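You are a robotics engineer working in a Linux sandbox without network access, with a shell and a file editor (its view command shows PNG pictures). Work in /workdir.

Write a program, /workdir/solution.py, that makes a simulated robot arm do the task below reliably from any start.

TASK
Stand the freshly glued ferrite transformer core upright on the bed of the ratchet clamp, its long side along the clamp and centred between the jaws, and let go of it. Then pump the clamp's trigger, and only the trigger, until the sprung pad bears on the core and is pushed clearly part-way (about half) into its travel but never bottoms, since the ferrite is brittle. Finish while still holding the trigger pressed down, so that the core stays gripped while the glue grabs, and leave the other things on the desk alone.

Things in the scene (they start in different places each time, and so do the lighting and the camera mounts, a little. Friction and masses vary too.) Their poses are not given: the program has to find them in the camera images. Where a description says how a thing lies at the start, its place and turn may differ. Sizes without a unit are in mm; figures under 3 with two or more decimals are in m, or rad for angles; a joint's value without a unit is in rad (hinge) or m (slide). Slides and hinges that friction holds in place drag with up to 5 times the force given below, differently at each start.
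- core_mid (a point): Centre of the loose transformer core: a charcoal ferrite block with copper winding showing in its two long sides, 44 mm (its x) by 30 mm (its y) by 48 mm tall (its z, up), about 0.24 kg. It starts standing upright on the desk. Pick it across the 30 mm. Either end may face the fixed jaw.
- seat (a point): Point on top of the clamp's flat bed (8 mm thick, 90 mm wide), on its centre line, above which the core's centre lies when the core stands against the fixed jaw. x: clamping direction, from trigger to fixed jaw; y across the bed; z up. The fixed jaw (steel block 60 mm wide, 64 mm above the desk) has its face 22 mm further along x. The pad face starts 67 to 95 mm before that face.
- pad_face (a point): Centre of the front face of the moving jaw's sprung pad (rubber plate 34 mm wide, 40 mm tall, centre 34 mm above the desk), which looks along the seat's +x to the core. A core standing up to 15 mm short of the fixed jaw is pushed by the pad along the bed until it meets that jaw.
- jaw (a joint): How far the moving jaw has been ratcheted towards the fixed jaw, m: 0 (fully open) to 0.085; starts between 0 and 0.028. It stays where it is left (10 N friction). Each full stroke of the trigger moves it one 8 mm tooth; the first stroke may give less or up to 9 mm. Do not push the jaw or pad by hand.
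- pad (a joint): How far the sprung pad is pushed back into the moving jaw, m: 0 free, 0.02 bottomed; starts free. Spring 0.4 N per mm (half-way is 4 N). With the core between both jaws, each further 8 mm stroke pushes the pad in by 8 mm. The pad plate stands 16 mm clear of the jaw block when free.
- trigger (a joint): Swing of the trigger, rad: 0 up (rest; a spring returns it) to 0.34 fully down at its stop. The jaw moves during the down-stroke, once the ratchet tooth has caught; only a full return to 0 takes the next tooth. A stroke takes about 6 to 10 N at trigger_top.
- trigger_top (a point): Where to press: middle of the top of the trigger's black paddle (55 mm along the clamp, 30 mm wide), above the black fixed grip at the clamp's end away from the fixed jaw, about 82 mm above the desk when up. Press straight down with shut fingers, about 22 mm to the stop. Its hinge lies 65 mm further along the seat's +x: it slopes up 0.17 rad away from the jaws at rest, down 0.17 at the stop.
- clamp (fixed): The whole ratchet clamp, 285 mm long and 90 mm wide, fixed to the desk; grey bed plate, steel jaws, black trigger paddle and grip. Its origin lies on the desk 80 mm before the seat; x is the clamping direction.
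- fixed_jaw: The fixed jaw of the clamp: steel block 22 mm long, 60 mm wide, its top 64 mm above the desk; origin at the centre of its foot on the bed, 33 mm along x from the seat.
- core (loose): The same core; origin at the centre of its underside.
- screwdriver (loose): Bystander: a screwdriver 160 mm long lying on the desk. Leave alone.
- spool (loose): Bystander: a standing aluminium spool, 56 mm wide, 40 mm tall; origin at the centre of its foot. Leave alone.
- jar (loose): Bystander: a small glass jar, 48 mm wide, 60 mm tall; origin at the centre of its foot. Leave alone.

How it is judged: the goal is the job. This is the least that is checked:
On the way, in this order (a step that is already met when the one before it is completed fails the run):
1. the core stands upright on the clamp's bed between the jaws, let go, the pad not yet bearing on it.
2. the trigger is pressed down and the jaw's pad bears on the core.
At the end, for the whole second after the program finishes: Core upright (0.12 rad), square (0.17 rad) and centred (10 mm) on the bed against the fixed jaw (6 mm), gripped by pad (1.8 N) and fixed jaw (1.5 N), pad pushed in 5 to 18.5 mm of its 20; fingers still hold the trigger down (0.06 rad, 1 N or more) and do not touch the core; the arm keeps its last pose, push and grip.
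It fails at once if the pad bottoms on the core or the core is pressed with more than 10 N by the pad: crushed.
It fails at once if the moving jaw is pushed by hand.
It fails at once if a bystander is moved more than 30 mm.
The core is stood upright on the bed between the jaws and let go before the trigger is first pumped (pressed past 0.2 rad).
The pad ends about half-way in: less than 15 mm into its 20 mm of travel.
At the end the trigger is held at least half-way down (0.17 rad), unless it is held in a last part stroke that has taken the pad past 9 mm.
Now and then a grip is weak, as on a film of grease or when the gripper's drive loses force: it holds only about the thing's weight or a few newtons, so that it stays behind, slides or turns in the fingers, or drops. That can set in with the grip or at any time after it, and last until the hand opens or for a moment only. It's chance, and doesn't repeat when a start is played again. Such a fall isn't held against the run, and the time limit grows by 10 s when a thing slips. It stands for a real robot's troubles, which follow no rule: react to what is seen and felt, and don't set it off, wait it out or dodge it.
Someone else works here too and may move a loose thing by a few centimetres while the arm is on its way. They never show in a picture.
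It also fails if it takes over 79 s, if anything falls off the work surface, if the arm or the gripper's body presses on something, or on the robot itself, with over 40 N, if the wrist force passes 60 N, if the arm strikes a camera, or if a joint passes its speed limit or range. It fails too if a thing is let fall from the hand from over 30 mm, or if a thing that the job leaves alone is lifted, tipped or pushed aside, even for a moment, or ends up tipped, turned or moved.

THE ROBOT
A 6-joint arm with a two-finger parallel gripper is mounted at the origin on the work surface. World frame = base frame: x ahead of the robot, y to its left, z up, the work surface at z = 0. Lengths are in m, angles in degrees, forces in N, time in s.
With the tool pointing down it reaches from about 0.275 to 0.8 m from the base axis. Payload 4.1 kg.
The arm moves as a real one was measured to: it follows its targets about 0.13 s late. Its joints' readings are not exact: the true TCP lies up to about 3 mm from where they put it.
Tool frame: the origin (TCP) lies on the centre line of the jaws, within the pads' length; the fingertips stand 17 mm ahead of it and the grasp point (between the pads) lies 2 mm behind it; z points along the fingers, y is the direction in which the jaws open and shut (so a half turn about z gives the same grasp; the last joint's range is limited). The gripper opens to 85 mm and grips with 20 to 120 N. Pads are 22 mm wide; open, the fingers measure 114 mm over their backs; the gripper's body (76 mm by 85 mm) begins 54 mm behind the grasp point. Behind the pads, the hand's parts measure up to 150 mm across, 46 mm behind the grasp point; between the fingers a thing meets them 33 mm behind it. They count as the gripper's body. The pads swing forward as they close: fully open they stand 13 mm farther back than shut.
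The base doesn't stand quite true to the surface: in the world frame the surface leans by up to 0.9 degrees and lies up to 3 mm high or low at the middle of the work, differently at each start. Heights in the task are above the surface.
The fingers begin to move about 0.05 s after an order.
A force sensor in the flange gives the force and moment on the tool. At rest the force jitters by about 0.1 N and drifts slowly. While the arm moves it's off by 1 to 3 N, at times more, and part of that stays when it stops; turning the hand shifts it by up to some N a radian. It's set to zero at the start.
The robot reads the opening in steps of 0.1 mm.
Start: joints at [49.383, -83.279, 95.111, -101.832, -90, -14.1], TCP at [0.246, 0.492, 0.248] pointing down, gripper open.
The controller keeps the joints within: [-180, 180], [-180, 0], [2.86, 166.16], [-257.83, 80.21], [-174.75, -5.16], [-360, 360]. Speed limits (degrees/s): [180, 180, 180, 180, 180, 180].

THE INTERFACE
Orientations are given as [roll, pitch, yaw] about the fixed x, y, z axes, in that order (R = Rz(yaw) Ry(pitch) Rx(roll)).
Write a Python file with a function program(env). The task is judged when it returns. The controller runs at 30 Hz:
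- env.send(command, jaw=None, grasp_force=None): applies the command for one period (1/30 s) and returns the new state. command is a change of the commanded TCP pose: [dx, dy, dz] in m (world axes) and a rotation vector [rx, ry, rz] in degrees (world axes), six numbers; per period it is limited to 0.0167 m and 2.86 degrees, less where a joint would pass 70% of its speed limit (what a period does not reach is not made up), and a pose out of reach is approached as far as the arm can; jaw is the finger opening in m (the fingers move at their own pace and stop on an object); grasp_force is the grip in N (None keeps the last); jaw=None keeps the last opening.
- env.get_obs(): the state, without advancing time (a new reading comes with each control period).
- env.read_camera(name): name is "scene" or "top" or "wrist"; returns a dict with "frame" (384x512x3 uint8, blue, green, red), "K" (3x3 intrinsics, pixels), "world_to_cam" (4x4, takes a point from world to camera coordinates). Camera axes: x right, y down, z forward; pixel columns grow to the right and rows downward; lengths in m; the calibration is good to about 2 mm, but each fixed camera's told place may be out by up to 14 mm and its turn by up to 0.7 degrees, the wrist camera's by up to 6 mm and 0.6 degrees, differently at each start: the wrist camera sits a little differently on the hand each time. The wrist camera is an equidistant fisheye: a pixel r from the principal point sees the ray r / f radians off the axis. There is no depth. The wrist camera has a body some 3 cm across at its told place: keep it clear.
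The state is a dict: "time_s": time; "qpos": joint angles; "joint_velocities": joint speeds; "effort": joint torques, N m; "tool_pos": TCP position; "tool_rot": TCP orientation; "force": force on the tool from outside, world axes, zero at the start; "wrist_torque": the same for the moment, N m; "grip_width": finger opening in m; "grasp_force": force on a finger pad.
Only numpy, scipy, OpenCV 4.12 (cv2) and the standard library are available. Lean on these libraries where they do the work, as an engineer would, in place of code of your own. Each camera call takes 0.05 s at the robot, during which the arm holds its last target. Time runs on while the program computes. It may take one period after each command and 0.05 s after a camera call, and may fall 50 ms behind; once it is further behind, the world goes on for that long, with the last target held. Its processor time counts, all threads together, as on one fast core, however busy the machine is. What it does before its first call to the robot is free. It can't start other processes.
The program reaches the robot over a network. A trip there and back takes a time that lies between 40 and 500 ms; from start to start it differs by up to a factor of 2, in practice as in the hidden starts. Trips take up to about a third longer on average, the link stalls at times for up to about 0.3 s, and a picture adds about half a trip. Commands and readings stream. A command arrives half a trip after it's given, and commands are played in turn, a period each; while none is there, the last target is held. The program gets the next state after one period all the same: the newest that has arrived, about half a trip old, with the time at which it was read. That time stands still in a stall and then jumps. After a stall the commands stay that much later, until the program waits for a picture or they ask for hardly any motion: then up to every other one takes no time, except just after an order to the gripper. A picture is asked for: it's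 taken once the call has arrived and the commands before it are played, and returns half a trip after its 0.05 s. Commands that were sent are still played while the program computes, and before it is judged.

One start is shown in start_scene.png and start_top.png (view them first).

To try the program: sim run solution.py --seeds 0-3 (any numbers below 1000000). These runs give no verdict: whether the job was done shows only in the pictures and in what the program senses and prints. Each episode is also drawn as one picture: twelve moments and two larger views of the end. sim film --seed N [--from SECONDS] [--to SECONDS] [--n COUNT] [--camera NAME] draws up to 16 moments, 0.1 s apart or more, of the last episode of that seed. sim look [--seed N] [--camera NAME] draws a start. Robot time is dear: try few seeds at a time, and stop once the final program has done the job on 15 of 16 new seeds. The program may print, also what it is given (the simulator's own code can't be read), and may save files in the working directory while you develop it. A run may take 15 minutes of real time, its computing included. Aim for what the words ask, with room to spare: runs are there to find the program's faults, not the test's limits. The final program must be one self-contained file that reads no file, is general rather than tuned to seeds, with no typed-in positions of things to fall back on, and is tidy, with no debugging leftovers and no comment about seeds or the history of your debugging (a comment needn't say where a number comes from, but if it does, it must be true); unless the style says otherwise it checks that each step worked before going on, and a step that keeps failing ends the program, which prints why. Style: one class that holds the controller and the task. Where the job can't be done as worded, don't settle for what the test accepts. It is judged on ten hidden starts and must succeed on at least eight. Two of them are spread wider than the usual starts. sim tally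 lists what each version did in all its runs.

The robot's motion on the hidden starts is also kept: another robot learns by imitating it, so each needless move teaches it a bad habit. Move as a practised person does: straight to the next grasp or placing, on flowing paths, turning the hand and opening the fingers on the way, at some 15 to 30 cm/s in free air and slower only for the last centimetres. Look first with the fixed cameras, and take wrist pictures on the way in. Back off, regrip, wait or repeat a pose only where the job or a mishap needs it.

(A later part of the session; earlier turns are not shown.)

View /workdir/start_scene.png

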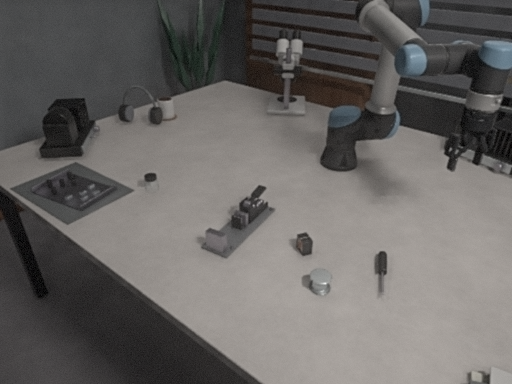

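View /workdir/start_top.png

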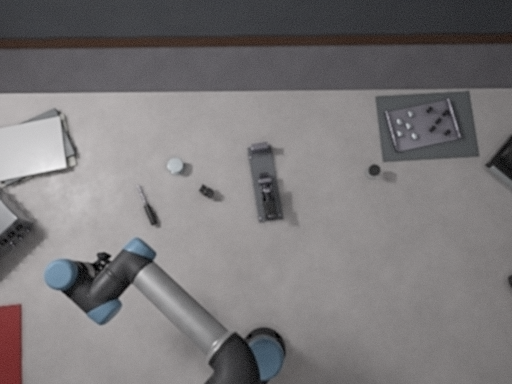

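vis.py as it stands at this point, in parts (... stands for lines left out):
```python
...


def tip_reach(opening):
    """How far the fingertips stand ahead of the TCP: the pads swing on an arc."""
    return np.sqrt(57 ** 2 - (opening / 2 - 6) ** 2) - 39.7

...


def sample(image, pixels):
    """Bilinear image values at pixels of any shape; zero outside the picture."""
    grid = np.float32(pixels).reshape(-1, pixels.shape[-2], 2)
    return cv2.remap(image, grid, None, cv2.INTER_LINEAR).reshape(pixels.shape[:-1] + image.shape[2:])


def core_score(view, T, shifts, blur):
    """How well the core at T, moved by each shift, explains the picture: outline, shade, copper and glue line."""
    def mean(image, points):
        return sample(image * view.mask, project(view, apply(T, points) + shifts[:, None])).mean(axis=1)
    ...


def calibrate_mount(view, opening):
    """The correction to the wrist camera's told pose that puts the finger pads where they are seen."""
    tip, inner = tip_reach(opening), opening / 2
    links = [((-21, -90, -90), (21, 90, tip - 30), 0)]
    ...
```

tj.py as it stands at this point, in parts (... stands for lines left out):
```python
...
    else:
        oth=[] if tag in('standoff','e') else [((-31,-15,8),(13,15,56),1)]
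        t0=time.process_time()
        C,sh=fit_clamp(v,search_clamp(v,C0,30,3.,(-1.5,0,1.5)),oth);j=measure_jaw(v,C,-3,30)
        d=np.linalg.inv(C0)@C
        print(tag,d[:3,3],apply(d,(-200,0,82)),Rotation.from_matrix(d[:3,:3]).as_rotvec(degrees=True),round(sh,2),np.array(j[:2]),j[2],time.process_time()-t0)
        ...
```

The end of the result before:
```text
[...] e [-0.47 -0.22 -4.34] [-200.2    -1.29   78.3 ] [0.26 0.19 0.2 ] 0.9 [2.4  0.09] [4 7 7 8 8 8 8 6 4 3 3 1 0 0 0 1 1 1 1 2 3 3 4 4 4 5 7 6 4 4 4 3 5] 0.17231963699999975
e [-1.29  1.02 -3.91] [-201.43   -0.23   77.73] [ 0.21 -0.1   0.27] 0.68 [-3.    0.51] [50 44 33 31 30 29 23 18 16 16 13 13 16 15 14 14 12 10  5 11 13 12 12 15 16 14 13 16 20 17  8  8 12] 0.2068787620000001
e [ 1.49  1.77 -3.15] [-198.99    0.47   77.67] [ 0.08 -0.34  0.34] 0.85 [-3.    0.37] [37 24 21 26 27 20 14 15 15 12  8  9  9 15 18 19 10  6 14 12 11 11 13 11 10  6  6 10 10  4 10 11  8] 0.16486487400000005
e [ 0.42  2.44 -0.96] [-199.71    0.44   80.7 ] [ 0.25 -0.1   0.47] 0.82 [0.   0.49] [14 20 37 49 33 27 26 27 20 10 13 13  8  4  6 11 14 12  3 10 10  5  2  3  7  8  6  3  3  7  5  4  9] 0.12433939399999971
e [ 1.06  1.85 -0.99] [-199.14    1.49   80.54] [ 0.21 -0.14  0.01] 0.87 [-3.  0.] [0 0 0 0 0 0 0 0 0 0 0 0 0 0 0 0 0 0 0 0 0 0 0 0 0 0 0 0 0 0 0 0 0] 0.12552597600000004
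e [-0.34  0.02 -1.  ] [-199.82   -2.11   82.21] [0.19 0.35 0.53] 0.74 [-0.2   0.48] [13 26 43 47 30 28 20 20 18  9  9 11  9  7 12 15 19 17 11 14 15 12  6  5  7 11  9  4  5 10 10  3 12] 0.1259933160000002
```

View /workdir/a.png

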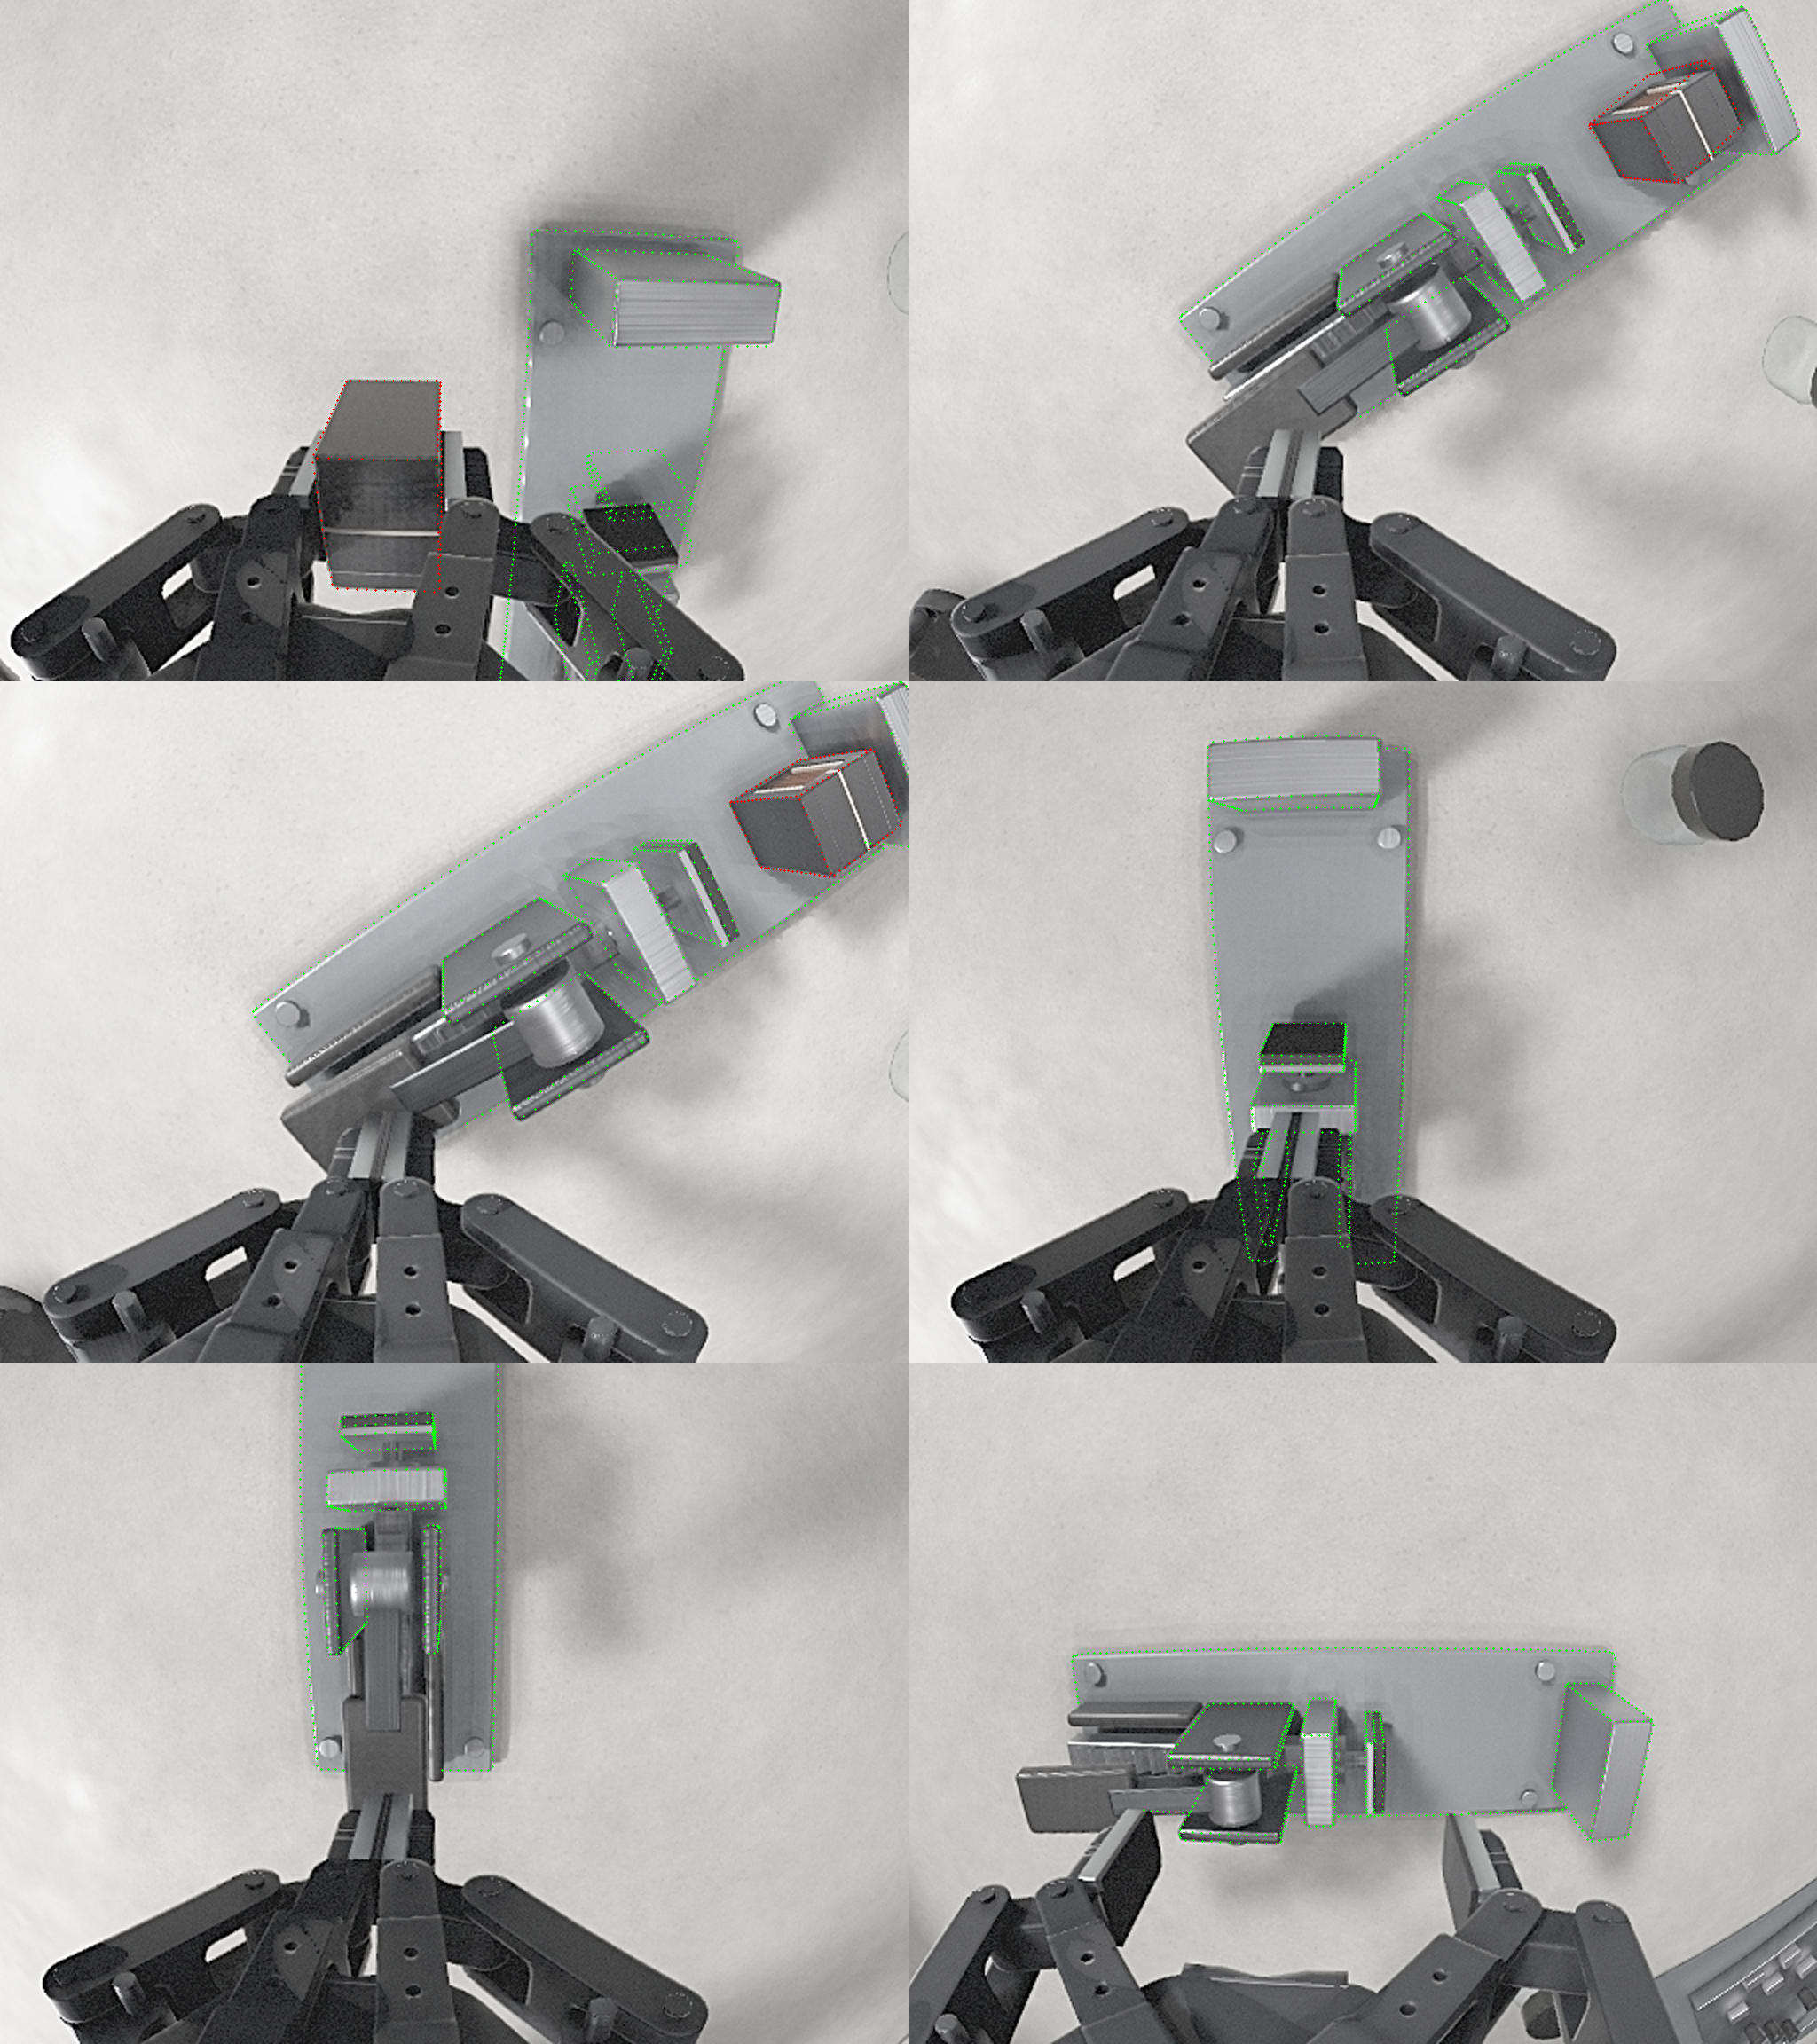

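```bash
cd /workdir; cat > solution.py <<'E'
"""Stand the ferrite core in the ratchet clamp and pump the trigger until the pad is about half-way in.

Things are found by fitting box models to the pictures. Lengths are in mm, angles in degrees and
forces in N; frames are 4x4 matrices, and a hand pose is the vector (x, y, z, yaw, pitch).
"""
import itertools
from types import SimpleNamespace

import cv2
import numpy as np
from scipy.spatial.transform import Rotation

cv2.setNumThreads(1)

# A box is (low corner, high corner, how its outline differs from what lies behind it).
LIGHTER, UNKNOWN, DARKER, BLUER = -1, 0, 1, 2

# The core, about its centre.
CORE_HALF = np.array([22., 15., 24.])
CORE = (-CORE_HALF, CORE_HALF, DARKER)
GLUE_LINE = ((-.8, -15, 23.3), (.8, 15, 24.05), LIGHTER)

# The clamp, about the point on the desk under the seat.
BED_TOP = 8.
BED = ((-235, -45, 0), (50, 45, BED_TOP), BLUER)
FIXED_JAW = ((22.5, -29.5, BED_TOP), (43.5, 29.5, 64), UNKNOWN)
CHEEKS = [((-158.5, y, BED_TOP), (-115.5, y + 4, 74), DARKER) for y in (-19, 15)]
FRAME = [BED, FIXED_JAW] + CHEEKS
HANDLE = [((-230, -20, BED_TOP), (-158.5, 20, 34), DARKER), ((-227, -14.5, 74), (-173, 14.5, 82), DARKER)]
CORE_ON_BED = ((-30, -17, BED_TOP), (22, 17, 56), DARKER)

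TOOTH = 8.
JAW_AT_CORE = 51.       # jaw travel at which the free pad meets a seated core
PAD_GOAL = 10.5
PAD_ACCEPTED = (6.5, 14.)

OPENING = 46.           # narrow, to keep the fingers' backs off the core's neighbours
GRIP_FORCE = 20.
GRASP_ABOVE_CENTRE = 7.
LIFT = 52.              # carries the core over the spool and the screwdriver
SET_DOWN_X = -5.

PRESS_X = -204.
PRESS_YAW = 55.         # lays the clamp along the wrist picture's diagonal, so the jaws stay in view
PRESS_STOP_Z = 80.      # TCP height with the trigger at its stop
STROKE = 27.            # the trigger's travel and room for it to return fully
PRESS_PER_JAW = 2.15    # finger travel per mm of jaw travel in the lower half of a stroke
ARM_STIFFNESS, STOP_STIFFNESS = 22., 40.    # N/mm

RATE = 30
FREE_SPEED, TURN_SPEED = 280., 80.
ATTEMPTS = 4


# ---------------------------------------------------------------- geometry

def frame(x=0., y=0., z=0., yaw=0., pitch=0., roll=0.):
    T = np.eye(4)
    T[:3, :3] = Rotation.from_euler('xyz', [roll, pitch, yaw], degrees=True).as_matrix()
    T[:3, 3] = x, y, z
    return T


def apply(T, points):
    return np.asarray(points, float) @ T[:3, :3].T + T[:3, 3]


def relative(base, T):
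    return np.linalg.inv(base) @ T


def yaw_of(T):
    return np.degrees(np.arctan2(T[1, 0], T[0, 0]))


def pitch_of(T):
    return -np.degrees(np.arcsin(T[2, 0]))


def wrap(angle, period=360.):
    return (angle + period / 2) % period - period / 2


def facing(core, yaw):
    """The core's frame, turned end for end if that brings its x nearer to yaw."""
    return core if abs(wrap(yaw_of(core) - yaw)) <= 90 else core @ frame(yaw=180)


def disc(radius, step):
    line = np.arange(-np.ceil(radius / step), np.ceil(radius / step) + 1) * step
    return np.array([(x, y, 0) for x in line for y in line if np.hypot(x, y) <= radius + step / 2])


def tip_reach(opening):
    """How far the fingertips stand ahead of the TCP: the pads swing on an arc."""
    return np.sqrt(57 ** 2 - (opening / 2 - 6) ** 2) - 39.7


def moving_jaw(jaw):
    """The jaw block and the pad's steel back and rubber face; the pad stops at a seated core."""
    pad = min(jaw, JAW_AT_CORE)
    return [((jaw - 107, -21.5, BED_TOP), (jaw - 94.5, 21.5, 56), UNKNOWN),
            ((pad - 80, -17, 14), (pad - 76.5, 17, 54), UNKNOWN),
            ((pad - 76.5, -17, 14), (pad - 73, 17, 54), DARKER)]


# ---------------------------------------------------------------- pictures

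def make_view(shot, fisheye):
    """A picture's camera model and the evidence maps that the searches use."""
    image = np.float32(shot['frame'])
    to_cam = np.array(shot['world_to_cam'], float)
    to_cam[:3, 3] *= 1000
    grey = cv2.cvtColor(image, cv2.COLOR_BGR2GRAY)
    blue, green, red = cv2.split(cv2.GaussianBlur(image, (0, 0), 1.2))
    small = cv2.resize(grey, None, fx=1 / 8, fy=1 / 8, interpolation=cv2.INTER_AREA)
    desk = cv2.blur(cv2.morphologyEx(small, cv2.MORPH_CLOSE, np.ones((21, 21) if fisheye else (7, 7))), (5, 5))
    light = cv2.blur(grey, (2, 2)) / (cv2.resize(desk, grey.shape[::-1]) + 1)
    brightness = cv2.GaussianBlur(np.log(grey + 25), (0, 0), .7)
    warmth = 10 * np.log((red + 10) / (blue + 10))      # tells the bed from its shadow
    redness = (red - (blue + green) / 2) / (green + 20)
    ridge = cv2.morphologyEx(brightness, cv2.MORPH_TOPHAT, np.ones((7, 7)))
    return SimpleNamespace(to_cam=to_cam, K=np.array(shot['K']), fisheye=fisheye, light=light,
                           cues=cv2.merge([brightness, warmth]), mask=np.ones_like(grey), slopes={},
                           dark=np.clip((.62 - light) / .2, -1, 1), copper=np.clip((redness - .1) / .15, 0, 1),
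                           ridge=cv2.dilate(np.clip((ridge - .15) / .25, 0, 1), np.ones((3, 3))))


def project(view, points):
    c = apply(view.to_cam, points)
    if view.fisheye:
        r = np.sqrt(c[..., 0] ** 2 + c[..., 1] ** 2) + 1e-9
        scale = np.arctan2(r, c[..., 2]) / r
    else:
        scale = 1 / c[..., 2]
    return c[..., :2] * (scale * view.K[0, 0])[..., None] + view.K[:2, 2]


def sample(image, pixels):
    """Bilinear image values at pixels of any shape; zero outside the picture."""
    rows = np.float32(pixels).reshape(-1, pixels.shape[-2], 2)
    return cv2.remap(image, rows, None, cv2.INTER_LINEAR).reshape(pixels.shape[:-1] + image.shape[2:])


def eye_in(view, T):
    return np.linalg.inv(view.to_cam @ T)[:3, 3]


def blur_for(view, T, step):
    """The blur, in pixels, that suits a search in steps of this many mm near T."""
    return max(round(.5 * step * view.K[0, 0] / np.linalg.norm(eye_in(view, T))), 1)


def mask_hand(view, opening):
    """Blank the part of a wrist picture that shows the hand."""
    tip, y = tip_reach(opening), opening / 2
    pad = [(11, y, tip), (11, y + 8, tip), (8, y + 15, tip - 6), (11, y, tip - 38), (11, y + 16, tip - 38)]
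    links = [(15, y, tip - 43), (15, y + 10, tip - 38), (8, y + 32, tip - 42), (20, 6, -76), (14, 72, -66), (20, 70, -90)]
    palm = [(16, 0, -64), (16, 20, -64), (38, 44, -90), (38, 0, -110), (38, 44, -110)]
    for part, side in itertools.product((pad, links, palm), (1, -1)):
        corners = np.vstack([np.multiply(part, (end, side, 1)) for end in (1, -1)])
        hull = cv2.convexHull(np.int32(np.round(project(view, apply(view.tool, corners)))))
        cv2.fillConvexPoly(view.mask, hull, 0)
    view.mask = cv2.erode(view.mask, np.ones((5, 5)))
    for evidence in (view.dark, view.copper, view.ridge):
        evidence *= view.mask
    view.slopes.clear()


def visible_edges(view, T, boxes, step, screens=(), outline=False):
    """Points along the boxes' edges that no box or screen hides, with their outward normals in the picture."""
    eye = eye_in(view, T)
    rows = []
    for index, (low, high, shade) in enumerate(boxes):
        bounds = np.array([low, high], float)
        shown = [eye < bounds[0], eye > bounds[1]]
        for axis, i, j in itertools.product(range(3), (0, 1), (0, 1)):
            a, b = (axis + 1) % 3, (axis + 2) % 3
            faces = int(shown[i][a]) + int(shown[j][b])
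            if faces == 0 or (faces == 2 and (outline or shade == BLUER)):
                continue
            count = int((high[axis] - low[axis]) / step) + 1
            row = np.zeros((count, 11))     # point, tangent, outward direction, shade, box
            row[:, axis] = low[axis] + (high[axis] - low[axis]) * (np.arange(count) + .5) / count
            row[:, a], row[:, b], row[:, 3 + axis] = bounds[i, a], bounds[j, b], 1
            row[:, 6 + a], row[:, 6 + b] = i - .5, j - .5
            row[:, 9:] = shade if faces == 1 else UNKNOWN, index
            rows.append(row)
    rows = np.vstack(rows)
    for low, high, _ in [*boxes, *screens]:
        ray = eye - rows[:, :3] + 1e-9
        near, far = (np.add(low, .3) - rows[:, :3]) / ray, (np.subtract(high, .3) - rows[:, :3]) / ray
        enter, leave = np.minimum(near, far).max(axis=1), np.maximum(near, far).min(axis=1)
        rows = rows[(enter > leave) | (leave < 0)]
    points = rows[:, :3]
    pixels, along, outward = (project(view, apply(T, points + d)) for d in (0, rows[:, 3:6], rows[:, 6:9]))
    normals = (along - pixels)[:, ::-1] * (1, -1)
    normals /= np.linalg.norm(normals, axis=1, keepdims=True) + 1e-9
    normals[((outward - pixels) * normals).sum(axis=1) < 0] *= -1
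    return SimpleNamespace(points=points, pixels=pixels, normals=np.float32(normals), box=np.int32(rows[:, 10]),
                           sign=np.float32(np.sign(rows[:, 9])), tinted=rows[:, 9] == BLUER)


def edge_support(view, edges, points, blur):
    """How clearly the picture has the edges, the right way round, at these trial world points (up to 1)."""
    if blur not in view.slopes:
        cues = cv2.GaussianBlur(view.cues, (0, 0), blur)
        dx, dy = cv2.Sobel(cues, -1, 1, 0, scale=blur / 8), cv2.Sobel(cues, -1, 0, 1, scale=blur / 8)
        scale = cv2.merge([view.mask] * 2) / (cv2.magnitude(dx, dy) + .04)
        view.slopes[blur] = cv2.merge([dx * scale, dy * scale])
    slope = sample(view.slopes[blur], project(view, points))
    dx, dy = (np.where(edges.tinted, slope[..., k + 1], slope[..., k]) for k in (0, 2))
    across = dx * edges.normals[:, 0] + dy * edges.normals[:, 1]
    return across * np.where(edges.sign == 0, across, np.abs(across) * edges.sign)


def fit_edges(view, start, boxes, spread, step, screens=(), outline=False):
    """Refine a model's frame by the edges next to it; spread is the doubt in x, y, z, yaw, pitch and roll.

    Returns the frame and the share of its visible edge points that were found where it puts them.
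    """
    spread = np.array(spread, float)
    change = np.zeros(6)    # in units of spread
    for reach in (4, 3, 2.5):
        edges = visible_edges(view, start @ frame(*change * spread), boxes, step, screens, outline)
        offsets = np.arange(-reach - 1, reach + 1.1, .5)
        across = edges.pixels[:, None] + offsets[:, None] * edges.normals[:, None]
        along = edges.normals[:, None, ::-1] * (1, -1)
        profile = sum(sample(view.cues, across + k * along) for k in (-1.5, 0, 1.5)) / 3
        profile = np.where(edges.tinted[:, None], profile[..., 1], profile[..., 0])
        slope, offsets = (profile[:, 4:] - profile[:, :-4]) / 2, offsets[2:-2]
        slope = np.where(edges.sign[:, None] == 0, np.abs(slope), slope * edges.sign[:, None])
        slope *= (slope >= np.roll(slope, 1, 1)) & (slope >= np.roll(slope, -1, 1)) & (np.abs(offsets) < reach)
        best = np.argmax(slope * np.exp(-(offsets / reach) ** 2), axis=1)
        seen = sample(view.mask, across).min(axis=1) > .5
        weight = np.clip((slope[np.arange(len(best)), best] - .015) / .05, 0, 1) * seen
        if np.count_nonzero(weight) < 8:
            return start, 0.

        def misses(trial):
            pixels = project(view, apply(start @ frame(*trial * spread), edges.points))
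            return ((pixels - edges.pixels) * edges.normals).sum(axis=1) - offsets[best]

        now = misses(change)
        jacobian = np.column_stack([(misses(change + d) - now) / .01 for d in np.eye(6) * .01])
        wanted = jacobian @ change - now
        for _ in range(8):      # Cauchy weights on the edges, a plain Gaussian prior on the frame
            trust = weight / ((reach / 3) ** 2 + (jacobian @ change - wanted) ** 2) * step / 12
            change = np.linalg.solve(jacobian.T * trust @ jacobian + np.eye(6), jacobian.T * trust @ wanted)
    found = (np.abs(misses(change)) < 1.5) & (weight > .2)
    return start @ frame(*change * spread), found.sum() / seen.sum()


def best_placement(score, start, turns, shifts):
    """The (score, frame) that is best among start turned in its own axes and shifted in the world's."""
    best = (-np.inf, start)
    for turn in turns:
        T = start @ turn
        scores = score(T, shifts)
        T[:3, 3] += shifts[scores.argmax()]
        if scores.max() > best[0]:
            best = scores.max(), T
    return best


def calibrate_mount(view, opening):
    """The correction to the wrist camera's told pose that puts the finger pads where they are seen."""
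    tip, y = tip_reach(opening) - .4, opening / 2
    pads = [((-11, side, tip - 37), (8.8, side + 7.5, tip), DARKER) for side in (y, -y - 7.5)]
    screens = [((-21, -90, -90), (21, 90, tip - 30), UNKNOWN)]
    screens += [((-12, side, tip - 40), (12, side + 40, tip - 2), UNKNOWN) for side in (y + 3, -y - 43)]
    edges = visible_edges(view, view.tool, pads, 2., screens, outline=True)
    _, start = best_placement(
        lambda T, shifts: edge_support(view, edges, apply(T, edges.points) + shifts[:, None], 2).mean(axis=1),
        view.tool, [np.eye(4)], np.vstack([disc(9, .8) + (0, 0, z) for z in (-4, -2, 0, 2, 4)]))
    tool, share = fit_edges(view, start, pads, (3, 3, 3, .3, .1, .1), 1., screens, outline=True)
    return view.to_cam @ tool @ np.linalg.inv(view.to_cam @ view.tool), share


def core_score(view, T, shifts, blur):
    """How well the core at T, moved by each shift, explains the picture: outline, shade, copper and glue line."""
    def mean(evidence, *axes):
        points = apply(T, list(itertools.product(*axes)))
        return sample(evidence, project(view, points + shifts[:, None])).mean(axis=1)

    edges = visible_edges(view, T, [CORE], 12., outline=True)
    score = edge_support(view, edges, apply(T, edges.points) + shifts[:, None], blur).mean(axis=1)
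    score += .3 * mean(view.dark, (-17, 17), (-11, 11), (-19, 19))
    eye = eye_in(view, T)
    shown = (np.abs(eye) - CORE_HALF) > .2 * np.linalg.norm(eye)
    if shown[1]:
        score += .4 * mean(view.copper, (-6, 6), [14 * np.sign(eye[1])], (-7, 0, 7))
    if shown[2]:
        score += .4 * mean(view.ridge, [0], (-10, -5, 0, 5, 10), [24 * np.sign(eye[2])])
    return score


def search_core(view, start, radius, turns, axis='yaw'):
    """Best (score, frame) for the core turned about one of its axes and moved in the plane across it."""
    plane = start[:3, :3].T[[0, 1, 2] if axis == 'yaw' else [0, 2, 1]]
    fine = (4.5, 1.5, (-6, -3, 0, 3, 6))
    for reach, step, angles in ((radius, 4.5, turns), fine, fine):
        blur = blur_for(view, start, step)
        score, start = best_placement(lambda T, shifts: core_score(view, T, shifts, blur), start,
                                      [frame(**{axis: angle}) for angle in angles], disc(reach, step) @ plane)
    return score, start


def find_standing_core(view, near, radius):
    """The frame of the core if it is seen standing within radius of the frame near, else None."""
    score, T = search_core(view, near, radius, range(0, 180, 15))
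    T, share = fit_edges(view, T, [CORE, GLUE_LINE], (3, 3, 3, 4, .5, .5), 3.)
    glue = sample(view.ridge, project(view, apply(T, [(0, y, 24) for y in range(-12, 13, 3)]))).mean()
    return T if score > .75 and share > .55 and glue > .25 else None


def search_clamp(view, start, radius, step, turns, heights=(0,), screens=()):
    edges = visible_edges(view, start, FRAME, 9., [*HANDLE, *screens])
    blur = blur_for(view, start, step)
    return best_placement(
        lambda T, shifts: edge_support(view, edges, apply(T, edges.points) + shifts[:, None], blur).sum(axis=1),
        start, [frame(yaw=turn) for turn in turns], np.vstack([disc(radius, step) + (0, 0, z) for z in heights]))[1]


def fit_clamp(view, start, radius, screens=()):
    """The clamp's frame in a wrist picture, within radius of start, and the share of its edges found."""
    if radius:
        start = search_clamp(view, start, radius, 3., (-2, 0, 2), screens=screens)
        start = search_clamp(view, start, 4, 1., np.arange(-1.5, 1.6, .5), (-4, -2, 0, 2, 4), screens)
    return fit_edges(view, start, FRAME, (2, 2, 2, .5, .5, .3), 4., [*HANDLE, *screens])


def measure_jaw(view, clamp, low, high):
    """The jaw's travel between low and high, and how clearly its top edges show there (up to 1)."""
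    def corners(jaw):
        return np.array([box[0] for box in moving_jaw(jaw)])

    middle, jaws = (low + high) / 2, np.arange(low, high, .2)
    edges = visible_edges(view, clamp, moving_jaw(middle), 2.)
    shifts = np.array([corners(jaw) for jaw in jaws]) - corners(middle)
    support = edge_support(view, edges, apply(clamp, edges.points + shifts[:, edges.box]), 1)
    support = support[:, edges.points[:, 2] > 53].mean(axis=1)
    return jaws[support.argmax()], support.max()


def survey(view):
    """From the top picture: the clamp's frame, how well it matches, and the small dark things within reach."""
    cell, margin = 5., 34
    xs, ys = np.arange(50, 1000, cell), np.arange(-700, 700, cell)
    plane = np.dstack(np.broadcast_arrays(xs[:, None], ys, 20.))
    light = np.clip(sample(view.light, project(view, plane)), .25, 1)
    u, v = np.mgrid[-margin:margin + 1, -margin:margin + 1] * cell
    middle = np.add(BED[0], BED[1]) / 2 * (1, 1, 0)

    def covers(box, points, grow=0.):
        return np.all((points[..., :2] > np.subtract(box[0][:2], grow)) & (points[..., :2] < np.add(box[1][:2], grow)), axis=-1)

    match, clamp = -1., None
    for yaw in range(0, 360, 6):
        local = apply(frame(*middle, -yaw), np.dstack([u, v, 0 * u]))
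        mechanism = covers(((-235, -22), (-90, 22)), local)
        template = np.float32(1 - .4 * covers(BED, local) - .3 * mechanism)
        _, score, _, (j, i) = cv2.minMaxLoc(cv2.matchTemplate(light, template, cv2.TM_CCOEFF_NORMED))
        if score > match:
            match, clamp = score, frame(xs[i + margin], ys[j + margin], 0, yaw) @ frame(*-middle)
    clamp = search_clamp(view, clamp, 12, 1.5, np.arange(-4, 4.1, .5))

    reach = np.hypot(plane[..., 0], plane[..., 1])
    free = ~covers(BED, apply(np.linalg.inv(clamp), plane), 12) & (reach > 250) & (reach < 850)
    count, labels = cv2.connectedComponents(np.uint8((light < .6) & free))
    things = []
    for cells in (plane[labels == label][:, :2] for label in range(1, count)):
        if 500 < len(cells) * cell ** 2 < 7000:
            length = 3.5 * np.sqrt(np.linalg.eigvalsh(np.cov(cells.T))[-1])
            score, T = search_core(view, frame(*cells.mean(axis=0), CORE_HALF[2]), length / 2, range(0, 180, 30))
            things.append(SimpleNamespace(frame=T, length=length, score=score))
    return clamp, match, sorted(things, key=lambda thing: -thing.score)


# ---------------------------------------------------------------- the robot

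class ClampJob:
    """The arm's controller and the task. A step that cannot be made to work raises RuntimeError."""

    def __init__(self, env):
        self.env = env
        self.state = env.get_obs()
        roll, pitch, yaw = self.state['tool_rot']
        self.target = np.r_[self.tcp, yaw, 0.]
        self.target_rotation = frame(yaw=yaw, pitch=pitch, roll=roll)[:3, :3]
        self.tool_to_cam = None     # as told
        self.mount = None           # correction to it
        self.clamp = None
        self.things = []
        self.last_held_at = None

    # ------------------------------------------------------------ controller

    @property
    def tcp(self):
        return np.array(self.state['tool_pos']) * 1000

    @property
    def width(self):
        return self.state['grip_width'] * 1000

    @property
    def lift_force(self):
        return self.state['force'][2]

    def step(self, target, opening=None):
        """Command one period; shut fingers grip with GRIP_FORCE."""
        rotation = frame(*target, 180)[:3, :3]
        turn = Rotation.from_matrix(rotation @ self.target_rotation.T).as_rotvec(degrees=True)
        self.state = self.env.send(np.r_[(target[:3] - self.target[:3]) / 1000, turn],
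                                   jaw=None if opening is None else opening / 1000,
                                   grasp_force=None if opening is None else GRIP_FORCE)
        self.target, self.target_rotation = np.array(target, float), rotation

    def move(self, *legs, until=None, blend=.35):
        """Flow through legs of (pose, speed[, opening to order as the leg begins]), rounding the corners.

        Brakes and returns False as soon as until() holds.
        """
        knots, times, orders = [self.target], [0.], []
        for goal, speed, *opening in legs:
            orders += [(times[-1], value) for value in opening]
            change = goal - knots[-1]
            times.append(times[-1] + max(np.linalg.norm(change[:3]) / speed, np.linalg.norm(change[3:]) / TURN_SPEED, 1e-3))
            knots.append(goal)
        window = np.hanning(int(blend * RATE) + 2)[1:-1]
        clock = np.arange(2 - len(window), np.ceil(times[-1] * RATE) + len(window)) / RATE
        path = np.column_stack([np.convolve(np.interp(clock, times, axis), window / window.sum(), 'valid')
                                for axis in np.transpose(knots)])
        for count, target in enumerate(path):
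            velocity = target - self.target
            self.step(target, orders.pop(0)[1] if orders and count / RATE >= orders[0][0] else None)
            if until and until():
                for share in (.6, .3, .1):
                    self.step(self.target + share * velocity)
                return False
        return True

    def hold(self, seconds, opening=None, until=None):
        for count in range(round(seconds * RATE)):
            self.step(self.target, None if count else opening)
            if until and until():
                break

    def creep_down(self, depth, lead, until):
        """Feel downwards until until() holds. The target never leads the last reading by more than lead,
        which bounds the contact force however late the readings are."""
        floor, deadline = self.target[2] - depth, self.state['time_s'] + 8
        while not until():
            if self.target[2] <= floor or self.state['time_s'] > deadline:
                return False
            self.step(self.raised(np.clip(self.tcp[2] - lead() - self.target[2], -7 / RATE, 0)))
        return True

    def raised(self, height):
        return self.target + (0, 0, height, 0, 0)

    def pose_at(self, T, x=0., y=0., z=0., turn=0.):
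        """The hand pose, pointing down, at a point of frame T and turned from its x."""
        return np.r_[apply(T, (x, y, z)), self.target[3] + wrap(yaw_of(T) + turn - self.target[3]), 0.]

    def wrist_view(self):
        """A wrist picture with the hand masked; the first one also calibrates the camera's mount."""
        view = make_view(self.env.read_camera('wrist'), fisheye=True)
        self.state = self.env.get_obs()
        if self.mount is None:
            view.tool = frame(*self.target, 180)
            self.tool_to_cam = view.to_cam @ view.tool
            self.mount, share = calibrate_mount(view, self.width)
            if share < .6:
                raise RuntimeError('the wrist camera does not show the finger pads')
        view.tool = relative(view.to_cam, self.tool_to_cam)
        view.to_cam = self.mount @ view.to_cam
        mask_hand(view, self.width)
        return view

    # ------------------------------------------------------------ finding the core

    def look_around(self):
        """Find the clamp and, roughly, the core."""
        top = make_view(self.env.read_camera('top'), fisheye=False)
        wrist = self.wrist_view()
        self.clamp, match, self.things = survey(top)
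        if match < .55:
            raise RuntimeError('the clamp is not to be seen')
        for thing in self.things:
            core = find_standing_core(wrist, thing.frame, 45)
            if core is not None:
                return core
        return self.search_from_above([thing.frame for thing in self.things])

    def search_from_above(self, places):
        """Look down on each place in turn for the core."""
        for place in places:
            spot = frame(*place[:2, 3], 0, self.target[3])
            self.move((self.raised(max(110 - self.target[2], 0)), 200), (self.pose_at(spot, -40, 0, 165), FREE_SPEED, 85))
            core = find_standing_core(self.wrist_view(), spot @ frame(z=CORE_HALF[2] + BED_TOP / 2), 110)
            if core is not None:
                return core
        raise RuntimeError('the core is not to be seen standing upright')

    def close_in(self, core):
        """Come in just over the core and return its exact frame, following it if it has been moved."""
        for _ in range(ATTEMPTS):
            core = facing(core, self.target[3] + wrap(yaw_of(self.clamp) - self.target[3]) / 2)
            self.move(*self.detour_over_clamp(core), (self.pose_at(core, -15, 0, 68), FREE_SPEED, OPENING + 14))
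            seen = find_standing_core(self.wrist_view(), core, 60)
            if seen is None:
                core = self.search_from_above([core])
                continue
            seen = facing(seen, yaw_of(core))
            moved, core = np.linalg.norm(seen[:2, 3] - core[:2, 3]), seen
            if moved < 45:
                return core
        raise RuntimeError('the core does not stay in view')

    def detour_over_clamp(self, core):
        """Legs that keep the fingers above the clamp if the way to the core lies over it."""
        ends = apply(np.linalg.inv(self.clamp), [self.target[:3], core[:3, 3]])
        if np.abs(ends[:, 1]).min() > 70 and ends[0, 1] * ends[1, 1] > 0:
            return []
        return [(self.pose_at(core, -15, 0, 100), FREE_SPEED, OPENING + 14)] if np.ptp(ends[:, :2], axis=0).max() > 50 else []

    # ------------------------------------------------------------ moving the core

    def grasp(self, core):
        """Take the core across its 30 mm; False, with the hand clear again, if the fingers don't get it."""
        free, widths = self.lift_force, []

        def settled():
            widths.append((self.state['time_s'], self.width))
            recent = [width for time, width in widths if time > widths[-1][0] - .09]
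            return self.width < OPENING - 4 and len({*widths[-len(recent):]}) > 1 and np.ptp(recent) < .4

        if self.move((self.pose_at(core, z=52), 180, OPENING), (self.pose_at(core, z=GRASP_ABOVE_CENTRE), 110),
                     until=lambda: self.lift_force - free > 12):
            self.hold(2.5, opening=0, until=settled)
            if self.holding():
                return True
            self.hold(.3, opening=OPENING + 14)
        self.move((self.pose_at(core, z=68), 150))
        return False

    def holding(self):
        if abs(self.width - 2 * CORE_HALF[1]) < 4:
            self.last_held_at = self.tcp
            return True
        return False

    def carry(self, core):
        """Bring the core up beside the gap between the jaws; False if it is lost on the way."""
        start = relative(self.clamp, core)[:2, 3]
        on_bed = abs(start[1]) < 45 and -60 < start[0] < 22
        beside = self.pose_at(self.clamp, -11, (95 if start[1] > 0 else -75) * (not on_bed))
        way = np.linspace(core[:2, 3], beside[:2], 20)
        jar_in_way = any(thing.length < 48 and np.linalg.norm(way - thing.frame[:2, 3], axis=1).min() < 65
                         and np.linalg.norm(thing.frame[:2, 3] - core[:2, 3]) > 50 for thing in self.things)
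        lifted = self.raised(95 if abs(start[1]) < 60 and not on_bed else 72 if jar_in_way else LIFT)
        beside[2] = lifted[2]
        return self.move((lifted, 160), (beside, 250), until=lambda: not self.holding())

    def core_in_hand(self, view):
        """The core's frame in the hand's upright frame, allowing for its having slid or turned; None if unseen."""
        hand = view.tool @ frame(roll=180)
        spread = (3, .5, 3, .5, 3, .5)
        expected = hand @ frame(z=-GRASP_ABOVE_CENTRE)
        core, share = fit_edges(view, expected, [CORE, GLUE_LINE], spread, 3.)
        if share < .8:
            _, core = search_core(view, expected @ frame(z=-12), 24, range(-40, 41, 10), axis='pitch')
            core, share = fit_edges(view, core, [CORE, GLUE_LINE], spread, 3.)
        return relative(hand, core) if share > .55 else None

    def set_down(self):
        """Slide the core in between the jaws, stand it on the bed and let go; False if it is lost first."""
        view = self.wrist_view()
        if not self.holding():
            return False
        clamp, share = fit_clamp(view, self.clamp, 45)
        if share < .5:
            raise RuntimeError("the wrist camera does not find the clamp's bed")
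        self.clamp, free = clamp, self.lift_force
        held = self.core_in_hand(view)
        if held is None:
            held = frame(z=-GRASP_ABOVE_CENTRE)
        side = relative(clamp, view.tool)[1, 3]

        def pose(x, y, height):
            hand = clamp @ frame(x, y, BED_TOP + CORE_HALF[2] + height) @ np.linalg.inv(held)
            return self.pose_at(hand) + (0, 0, 0, 0, pitch_of(hand))

        def touching():
            return self.lift_force - free > 6 or not self.holding()

        edge = pose(-11, np.clip(side, -50, 50), 44)
        edge[2] = max(edge[2], self.target[2])
        if self.move((edge, 200), (pose(-9, 0, 18), 160), (pose(SET_DOWN_X, 0, 2.5), 70), until=touching):
            self.creep_down(9, lambda: 1.4, touching)
        if not self.holding():
            return False
        self.step(self.raised(self.tcp[2] - self.target[2]), OPENING)
        self.hold(.2)
        return True

    def go_to_trigger(self):
        """Leave the core, shut the fingers over the trigger and return the view from there."""
        self.move((self.raised(45), 200), (self.pose_at(self.clamp, -80, 0, 118, PRESS_YAW * .4), FREE_SPEED),
                  (self.pose_at(self.clamp, PRESS_X, 0, PRESS_STOP_Z + STROKE + 5, PRESS_YAW), FREE_SPEED, 0))
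        view = self.wrist_view()
        self.clamp, share = fit_clamp(view, self.clamp, 9, [CORE_ON_BED])
        if share < .5:
            raise RuntimeError("the wrist camera does not find the clamp's trigger")
        return view

    def core_on_bed(self, view):
        """The core's frame if it stands near the seat, else None; and whether it is ready to be clamped."""
        core = find_standing_core(view, self.clamp @ frame(SET_DOWN_X, 0, BED_TOP + CORE_HALF[2]), 22)
        if core is None:
            return None, False
        local = relative(self.clamp, core)
        return core, local[0, 3] > -14 and abs(local[1, 3]) < 7 and abs(wrap(yaw_of(local), 180)) < 8

    def load_core(self, core):
        """Get the core standing between the jaws, and return the view from over the trigger that shows it."""
        for _ in range(ATTEMPTS):
            core = self.close_in(core)
            if not self.grasp(core):
                print('the grasp missed')
            elif not (self.carry(core) and self.set_down()):
                print('the core slipped out of the fingers')
                core = self.search_from_above([frame(*self.last_held_at), core])
            else:
                view = self.go_to_trigger()
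                core, ready = self.core_on_bed(view)
                if ready:
                    return view
                print('the core does not stand right on the bed')
                if core is None:
                    core = self.search_from_above([self.clamp])
        raise RuntimeError('the core could not be stood between the jaws')

    # ------------------------------------------------------------ pumping

    def first_stroke(self):
        """Press the trigger until its stop is felt, and return the pose that holds it lightly there."""
        free, trace = self.lift_force, []

        def drag():
            return max((force for z, force in trace if z > self.tcp[2] + .5), default=0.)

        def at_stop():
            trace.append((self.tcp[2], self.lift_force - free))
            return trace[-1][1] > drag() + 7

        if self.move((self.pose_at(self.clamp, PRESS_X, 0, PRESS_STOP_Z + STROKE - 2, PRESS_YAW), 70),
                     (self.pose_at(self.clamp, PRESS_X, 0, PRESS_STOP_Z + 8, PRESS_YAW), 60),
                     (self.pose_at(self.clamp, PRESS_X, 0, PRESS_STOP_Z + 2.5, PRESS_YAW), 25), until=at_stop, blend=.25):
            if not self.creep_down(8, lambda: 1.1 + drag() / ARM_STIFFNESS, at_stop):
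                raise RuntimeError("the trigger's stop cannot be felt")
        (z, force), wanted = trace[-1], max(drag(), 10) + 4
        self.step(self.raised(z - wanted / ARM_STIFFNESS + (force - wanted) / STOP_STIFFNESS - self.target[2]))
        return self.target

    def strokes(self, bottom, advances):
        """Let the trigger up and press it again for each advance of the jaw, of a tooth at most."""
        def above(height):
            return bottom + (0, 0, height, 0, 0)

        for advance in advances:
            short = (TOOTH - advance) * PRESS_PER_JAW
            self.move((above(STROKE), 90), (above(STROKE + 1), 10), (above(short + 2.5), 80), (above(short), 20), blend=.22)
            self.hold(.1)

    def read_jaw(self, view, low, high):
        clamp, share = fit_clamp(view, self.clamp, 0, [CORE_ON_BED])
        jaw, support = measure_jaw(view, clamp, low, high)
        if share < .45 or support < .2:
            raise RuntimeError('the moving jaw is not to be seen where it should be')
        return jaw

    def pump(self, view):
        """Pump until the pad is about half-way in, looking at the jaw before and after the last stroke."""
        jaw = self.read_jaw(view, -3, 32)
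        bottom = self.first_stroke()
        jaw = self.read_jaw(self.wrist_view(), jaw - 2, jaw + TOOTH + 3)
        stalls = 0
        while jaw - JAW_AT_CORE < PAD_ACCEPTED[0]:
            count = int(np.ceil((JAW_AT_CORE + PAD_ACCEPTED[0] - jaw) / TOOTH)) - 1
            advances = [TOOTH] * count or [np.clip(JAW_AT_CORE + PAD_GOAL - jaw, .6 * TOOTH, TOOTH)]
            self.strokes(bottom, advances)
            view = self.wrist_view()
            expected = jaw + sum(advances)
            jaw = self.read_jaw(view, jaw - 2, expected + 3)
            if jaw < expected - 3:
                print('the ratchet missed a tooth')
                stalls += 1
                if stalls == ATTEMPTS:
                    raise RuntimeError('the trigger does not move the jaw')
                self.move((bottom + (0, 0, STROKE + 5, 0, 0), 70))
                self.hold(.6)
                bottom = self.first_stroke()
                view = self.wrist_view()
                jaw = self.read_jaw(view, jaw - 2, jaw + TOOTH + 3)
        if jaw - JAW_AT_CORE > PAD_ACCEPTED[1]:
            raise RuntimeError(f'the pad went {jaw - JAW_AT_CORE:.1f} mm in')
        if not self.core_on_bed(view)[1]:
            raise RuntimeError('the core is not seen to stand square between the jaws')
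        return jaw - JAW_AT_CORE

    def run(self):
        try:
            pad = self.pump(self.load_core(self.look_around()))
            print(f'done: the pad is {pad:.1f} mm in and the trigger is held down')
        except RuntimeError as reason:
            print(f'stopped: {reason}')


def program(env):
    ClampJob(env).run()
E
cat > devtail.py <<'E'


# ---- development recorder
import pickle as _pk, sys as _sys
np.set_printoptions(precision=1, suppress=True)
_REC = dict(log=[], shots=[], calls=[])
class _Env:
    def __init__(s, e): s.e = e
    def get_obs(s): return s.e.get_obs()
    def send(s, *a, **k):
        o = s.e.send(*a, **k); _REC['log'].append((_J.target.copy(), o, _sys._getframe(3).f_code.co_name)); return o
    def read_camera(s, n):
        c = s.e.read_camera(n); _REC['shots'].append(dict(c, name=n, obs=s.e.get_obs(), tag=_sys._getframe(2).f_code.co_name, clamp=_J.clamp)); return c
def _f(T): return 'None' if T is None else '%s y%.1f p%.1f' % (T[:3, 3], yaw_of(T), pitch_of(T))
def _wrap(holder, name, show):
    f = holder[name] if isinstance(holder, dict) else getattr(holder, name)
    def g(*a, **k):
        r = f(*a, **k); _REC['calls'].append((name, len(_REC['shots']) - 1, r if name != 'go_to_trigger' else None))
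        print('%5.1f %s %s' % (_J.state['time_s'], name, show(r, a))); return r
    if isinstance(holder, dict): holder[name] = g
    else: setattr(holder, name, g)
_G = globals()
_wrap(_G, 'find_standing_core', lambda r, a: _f(r) + ('' if r is None else ' | in clamp ' + _f(relative(_J.clamp, r))))
_wrap(_G, 'fit_clamp', lambda r, a: _f(r[0]) + ' d' + _f(relative(a[1], r[0])) + ' share %.2f' % r[1])
_wrap(_G, 'measure_jaw', lambda r, a: '%.1f support %.2f  F %.1f' % (*r, _J.lift_force))
_wrap(ClampJob, 'core_in_hand', lambda r, a: _f(r))
_wrap(ClampJob, 'grasp', lambda r, a: '%s w %.1f f %.1f' % (r, _J.width, _J.state['grasp_force']))
_wrap(ClampJob, 'creep_down', lambda r, a: '%s at %s' % (r, apply(np.linalg.inv(_J.clamp), _J.tcp)))
def program(env):
    global _J
    _J = ClampJob(env); _J.env = _Env(env)
    try: _J.run()
    finally:
        _REC['mount'], _REC['H'] = _J.mount, _J.tool_to_cam
        n = 'data/r%06d.pkl' % (int(_REC['shots'][0]['frame'].sum()) % 1000000); print(n); _pk.dump(_REC, open(n, 'wb'))
E
cat solution.py devtail.py > dev.py; sim run dev.py --seeds 1-2
```

```text
seed 1: ran (17.72 s, 0.49 s of it while the program computed)
  peaks (forces smoothed over 0.04 s; joint_speed as a share of its limit): {'wrist_N': 9.37, 'joint_speed': 0.5}
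  printed:
      0.3 find_standing_core [478.9 160.9  22.4] y44.9 p0.1 | in clamp [-127.5  117.1   22.4] y22.9 p0.1
      2.6 find_standing_core [475.  159.7  20.4] y45.4 p0.4 | in clamp [-131.5  117.4   20.4] y23.4 p0.4
      3.7 grasp True w 29.7 f 22.8
      5.0 fit_clamp [672.2  85.5  -6.6] y20.9 p0.7 d[ 23.5 -25.3  -6.6] y-1.1 p0.7 share 0.76
      5.0 core_in_hand [-0.7  0.4 -6.4] y0.1 p0.1
      6.8 creep_down True at [-4.3 -0.4 40.2]
      8.4 fit_clamp [670.5  88.3  -4.7] y21.4 p0.6 d[-0.6  3.3  1.9] y0.5 p-0.0 share 0.80
      8.4 find_standing_core None
    the core does not stand right on the bed
      9.6 find_standing_core [670.3  84.2  29.8] y-158.4 p0.1 | in clamp [-2.1 -3.3 34.5] y-179.8 p0.7
     10.9 find_standing_core None
     11.6 find_standing_core [672.3  78.4  27.6] y21.2 p0.2 | in clamp [-2.4 -9.5 32.4] y-0.2 p-0.4
     12.4 find_standing_core [614.2  63.1  25.6] y18.9 p0.3 | in clamp [-62.   -2.6  29.7] y-2.5 p-0.4
     13.1 find_standing_core None
     13.9 find_standing_core [562.   48.   27.7] y108.0 p-0.0 | in clamp [-116.2    2.4   31.1] y86.6 p0.6
     15.5 find_standing_core None
     16.3 find_standing_core None
    stopped: the core is not to be seen standing upright
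    data/r844212.pkl
seed 2: ran (20.55 s, 0.41 s of it while the program computed)
  peaks (forces smoothed over 0.04 s; joint_speed as a share of its limit): {'wrist_N': 28.03, 'joint_speed': 0.41}; upsets: ['core was moved 19 mm at 1.7 s']
  printed:
      0.3 find_standing_core [496.7 287.2  24.1] y7.3 p0.0 | in clamp [-299.6  284.2   24.1] y26.3 p0.0
      2.4 find_standing_core [509.9 280.9  23.7] y7.2 p-0.1 | in clamp [-285.1  282.6   23.7] y26.2 p-0.1
      3.7 grasp True w 29.7 f 22.7
      5.9 fit_clamp [676.2 -81.6  -3.9] y-18.9 p-0.2 d[-9.8 -6.  -3.9] y0.1 p-0.2 share 0.84
      5.9 core_in_hand [-1.2 -0.1 -6.7] y-0.1 p-0.5
      7.7 creep_down True at [-3.7  0.1 39.7]
      9.4 fit_clamp [678.4 -79.3  -1.5] y-18.0 p-0.5 d[1.4 2.9 2.4] y0.9 p-0.3 share 0.81
      9.4 find_standing_core [674.1 -80.1  30.9] y-17.7 p-0.6 | in clamp [-3.5 -1.8 32.5] y0.3 p-0.0
      9.4 fit_clamp [678.5 -79.2  -1.5] y-18.0 p-0.6 d[0.1 0.1 0.1] y-0.0 p-0.1 share 0.82
      9.4 measure_jaw 9.4 support 0.45  F 0.3
     11.5 creep_down True at [-204.     0.    79.1]
     11.8 fit_clamp [678.6 -79.7  -1.3] y-18.3 p-0.6 d[ 0.3 -0.4  0.3] y-0.3 p-0.0 share 0.80
     11.8 measure_jaw 11.6 support 0.42  F 19.2
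     17.7 fit_clamp [678.6 -79.6  -1.3] y-18.3 p-0.5 d[ 0.3 -0.3  0.2] y-0.3 p0.0 share 0.81
     17.7 measure_jaw 52.2 support 0.35  F 16.4
     19.2 fit_clamp [678.6 -79.7  -1.2] y-18.3 p-0.5 d[ 0.3 -0.3  0.3] y-0.3 p0.0 share 0.82
     19.2 measure_jaw 60.2 support 0.41  F 17.5
     19.2 find_standing_core [678.8 -80.9  31. ] y-14.9 p-0.8 | in clamp [ 1.2 -1.1 32.6] y3.1 p-0.2
    done: the pad is 9.2 mm in and the trigger is held down
    data/r676373.pkl
seed 1 drawn, picture: /workdir/pics/film_6_1.png
seed 2 drawn, picture: /workdir/pics/film_6_2.png
2 run
```

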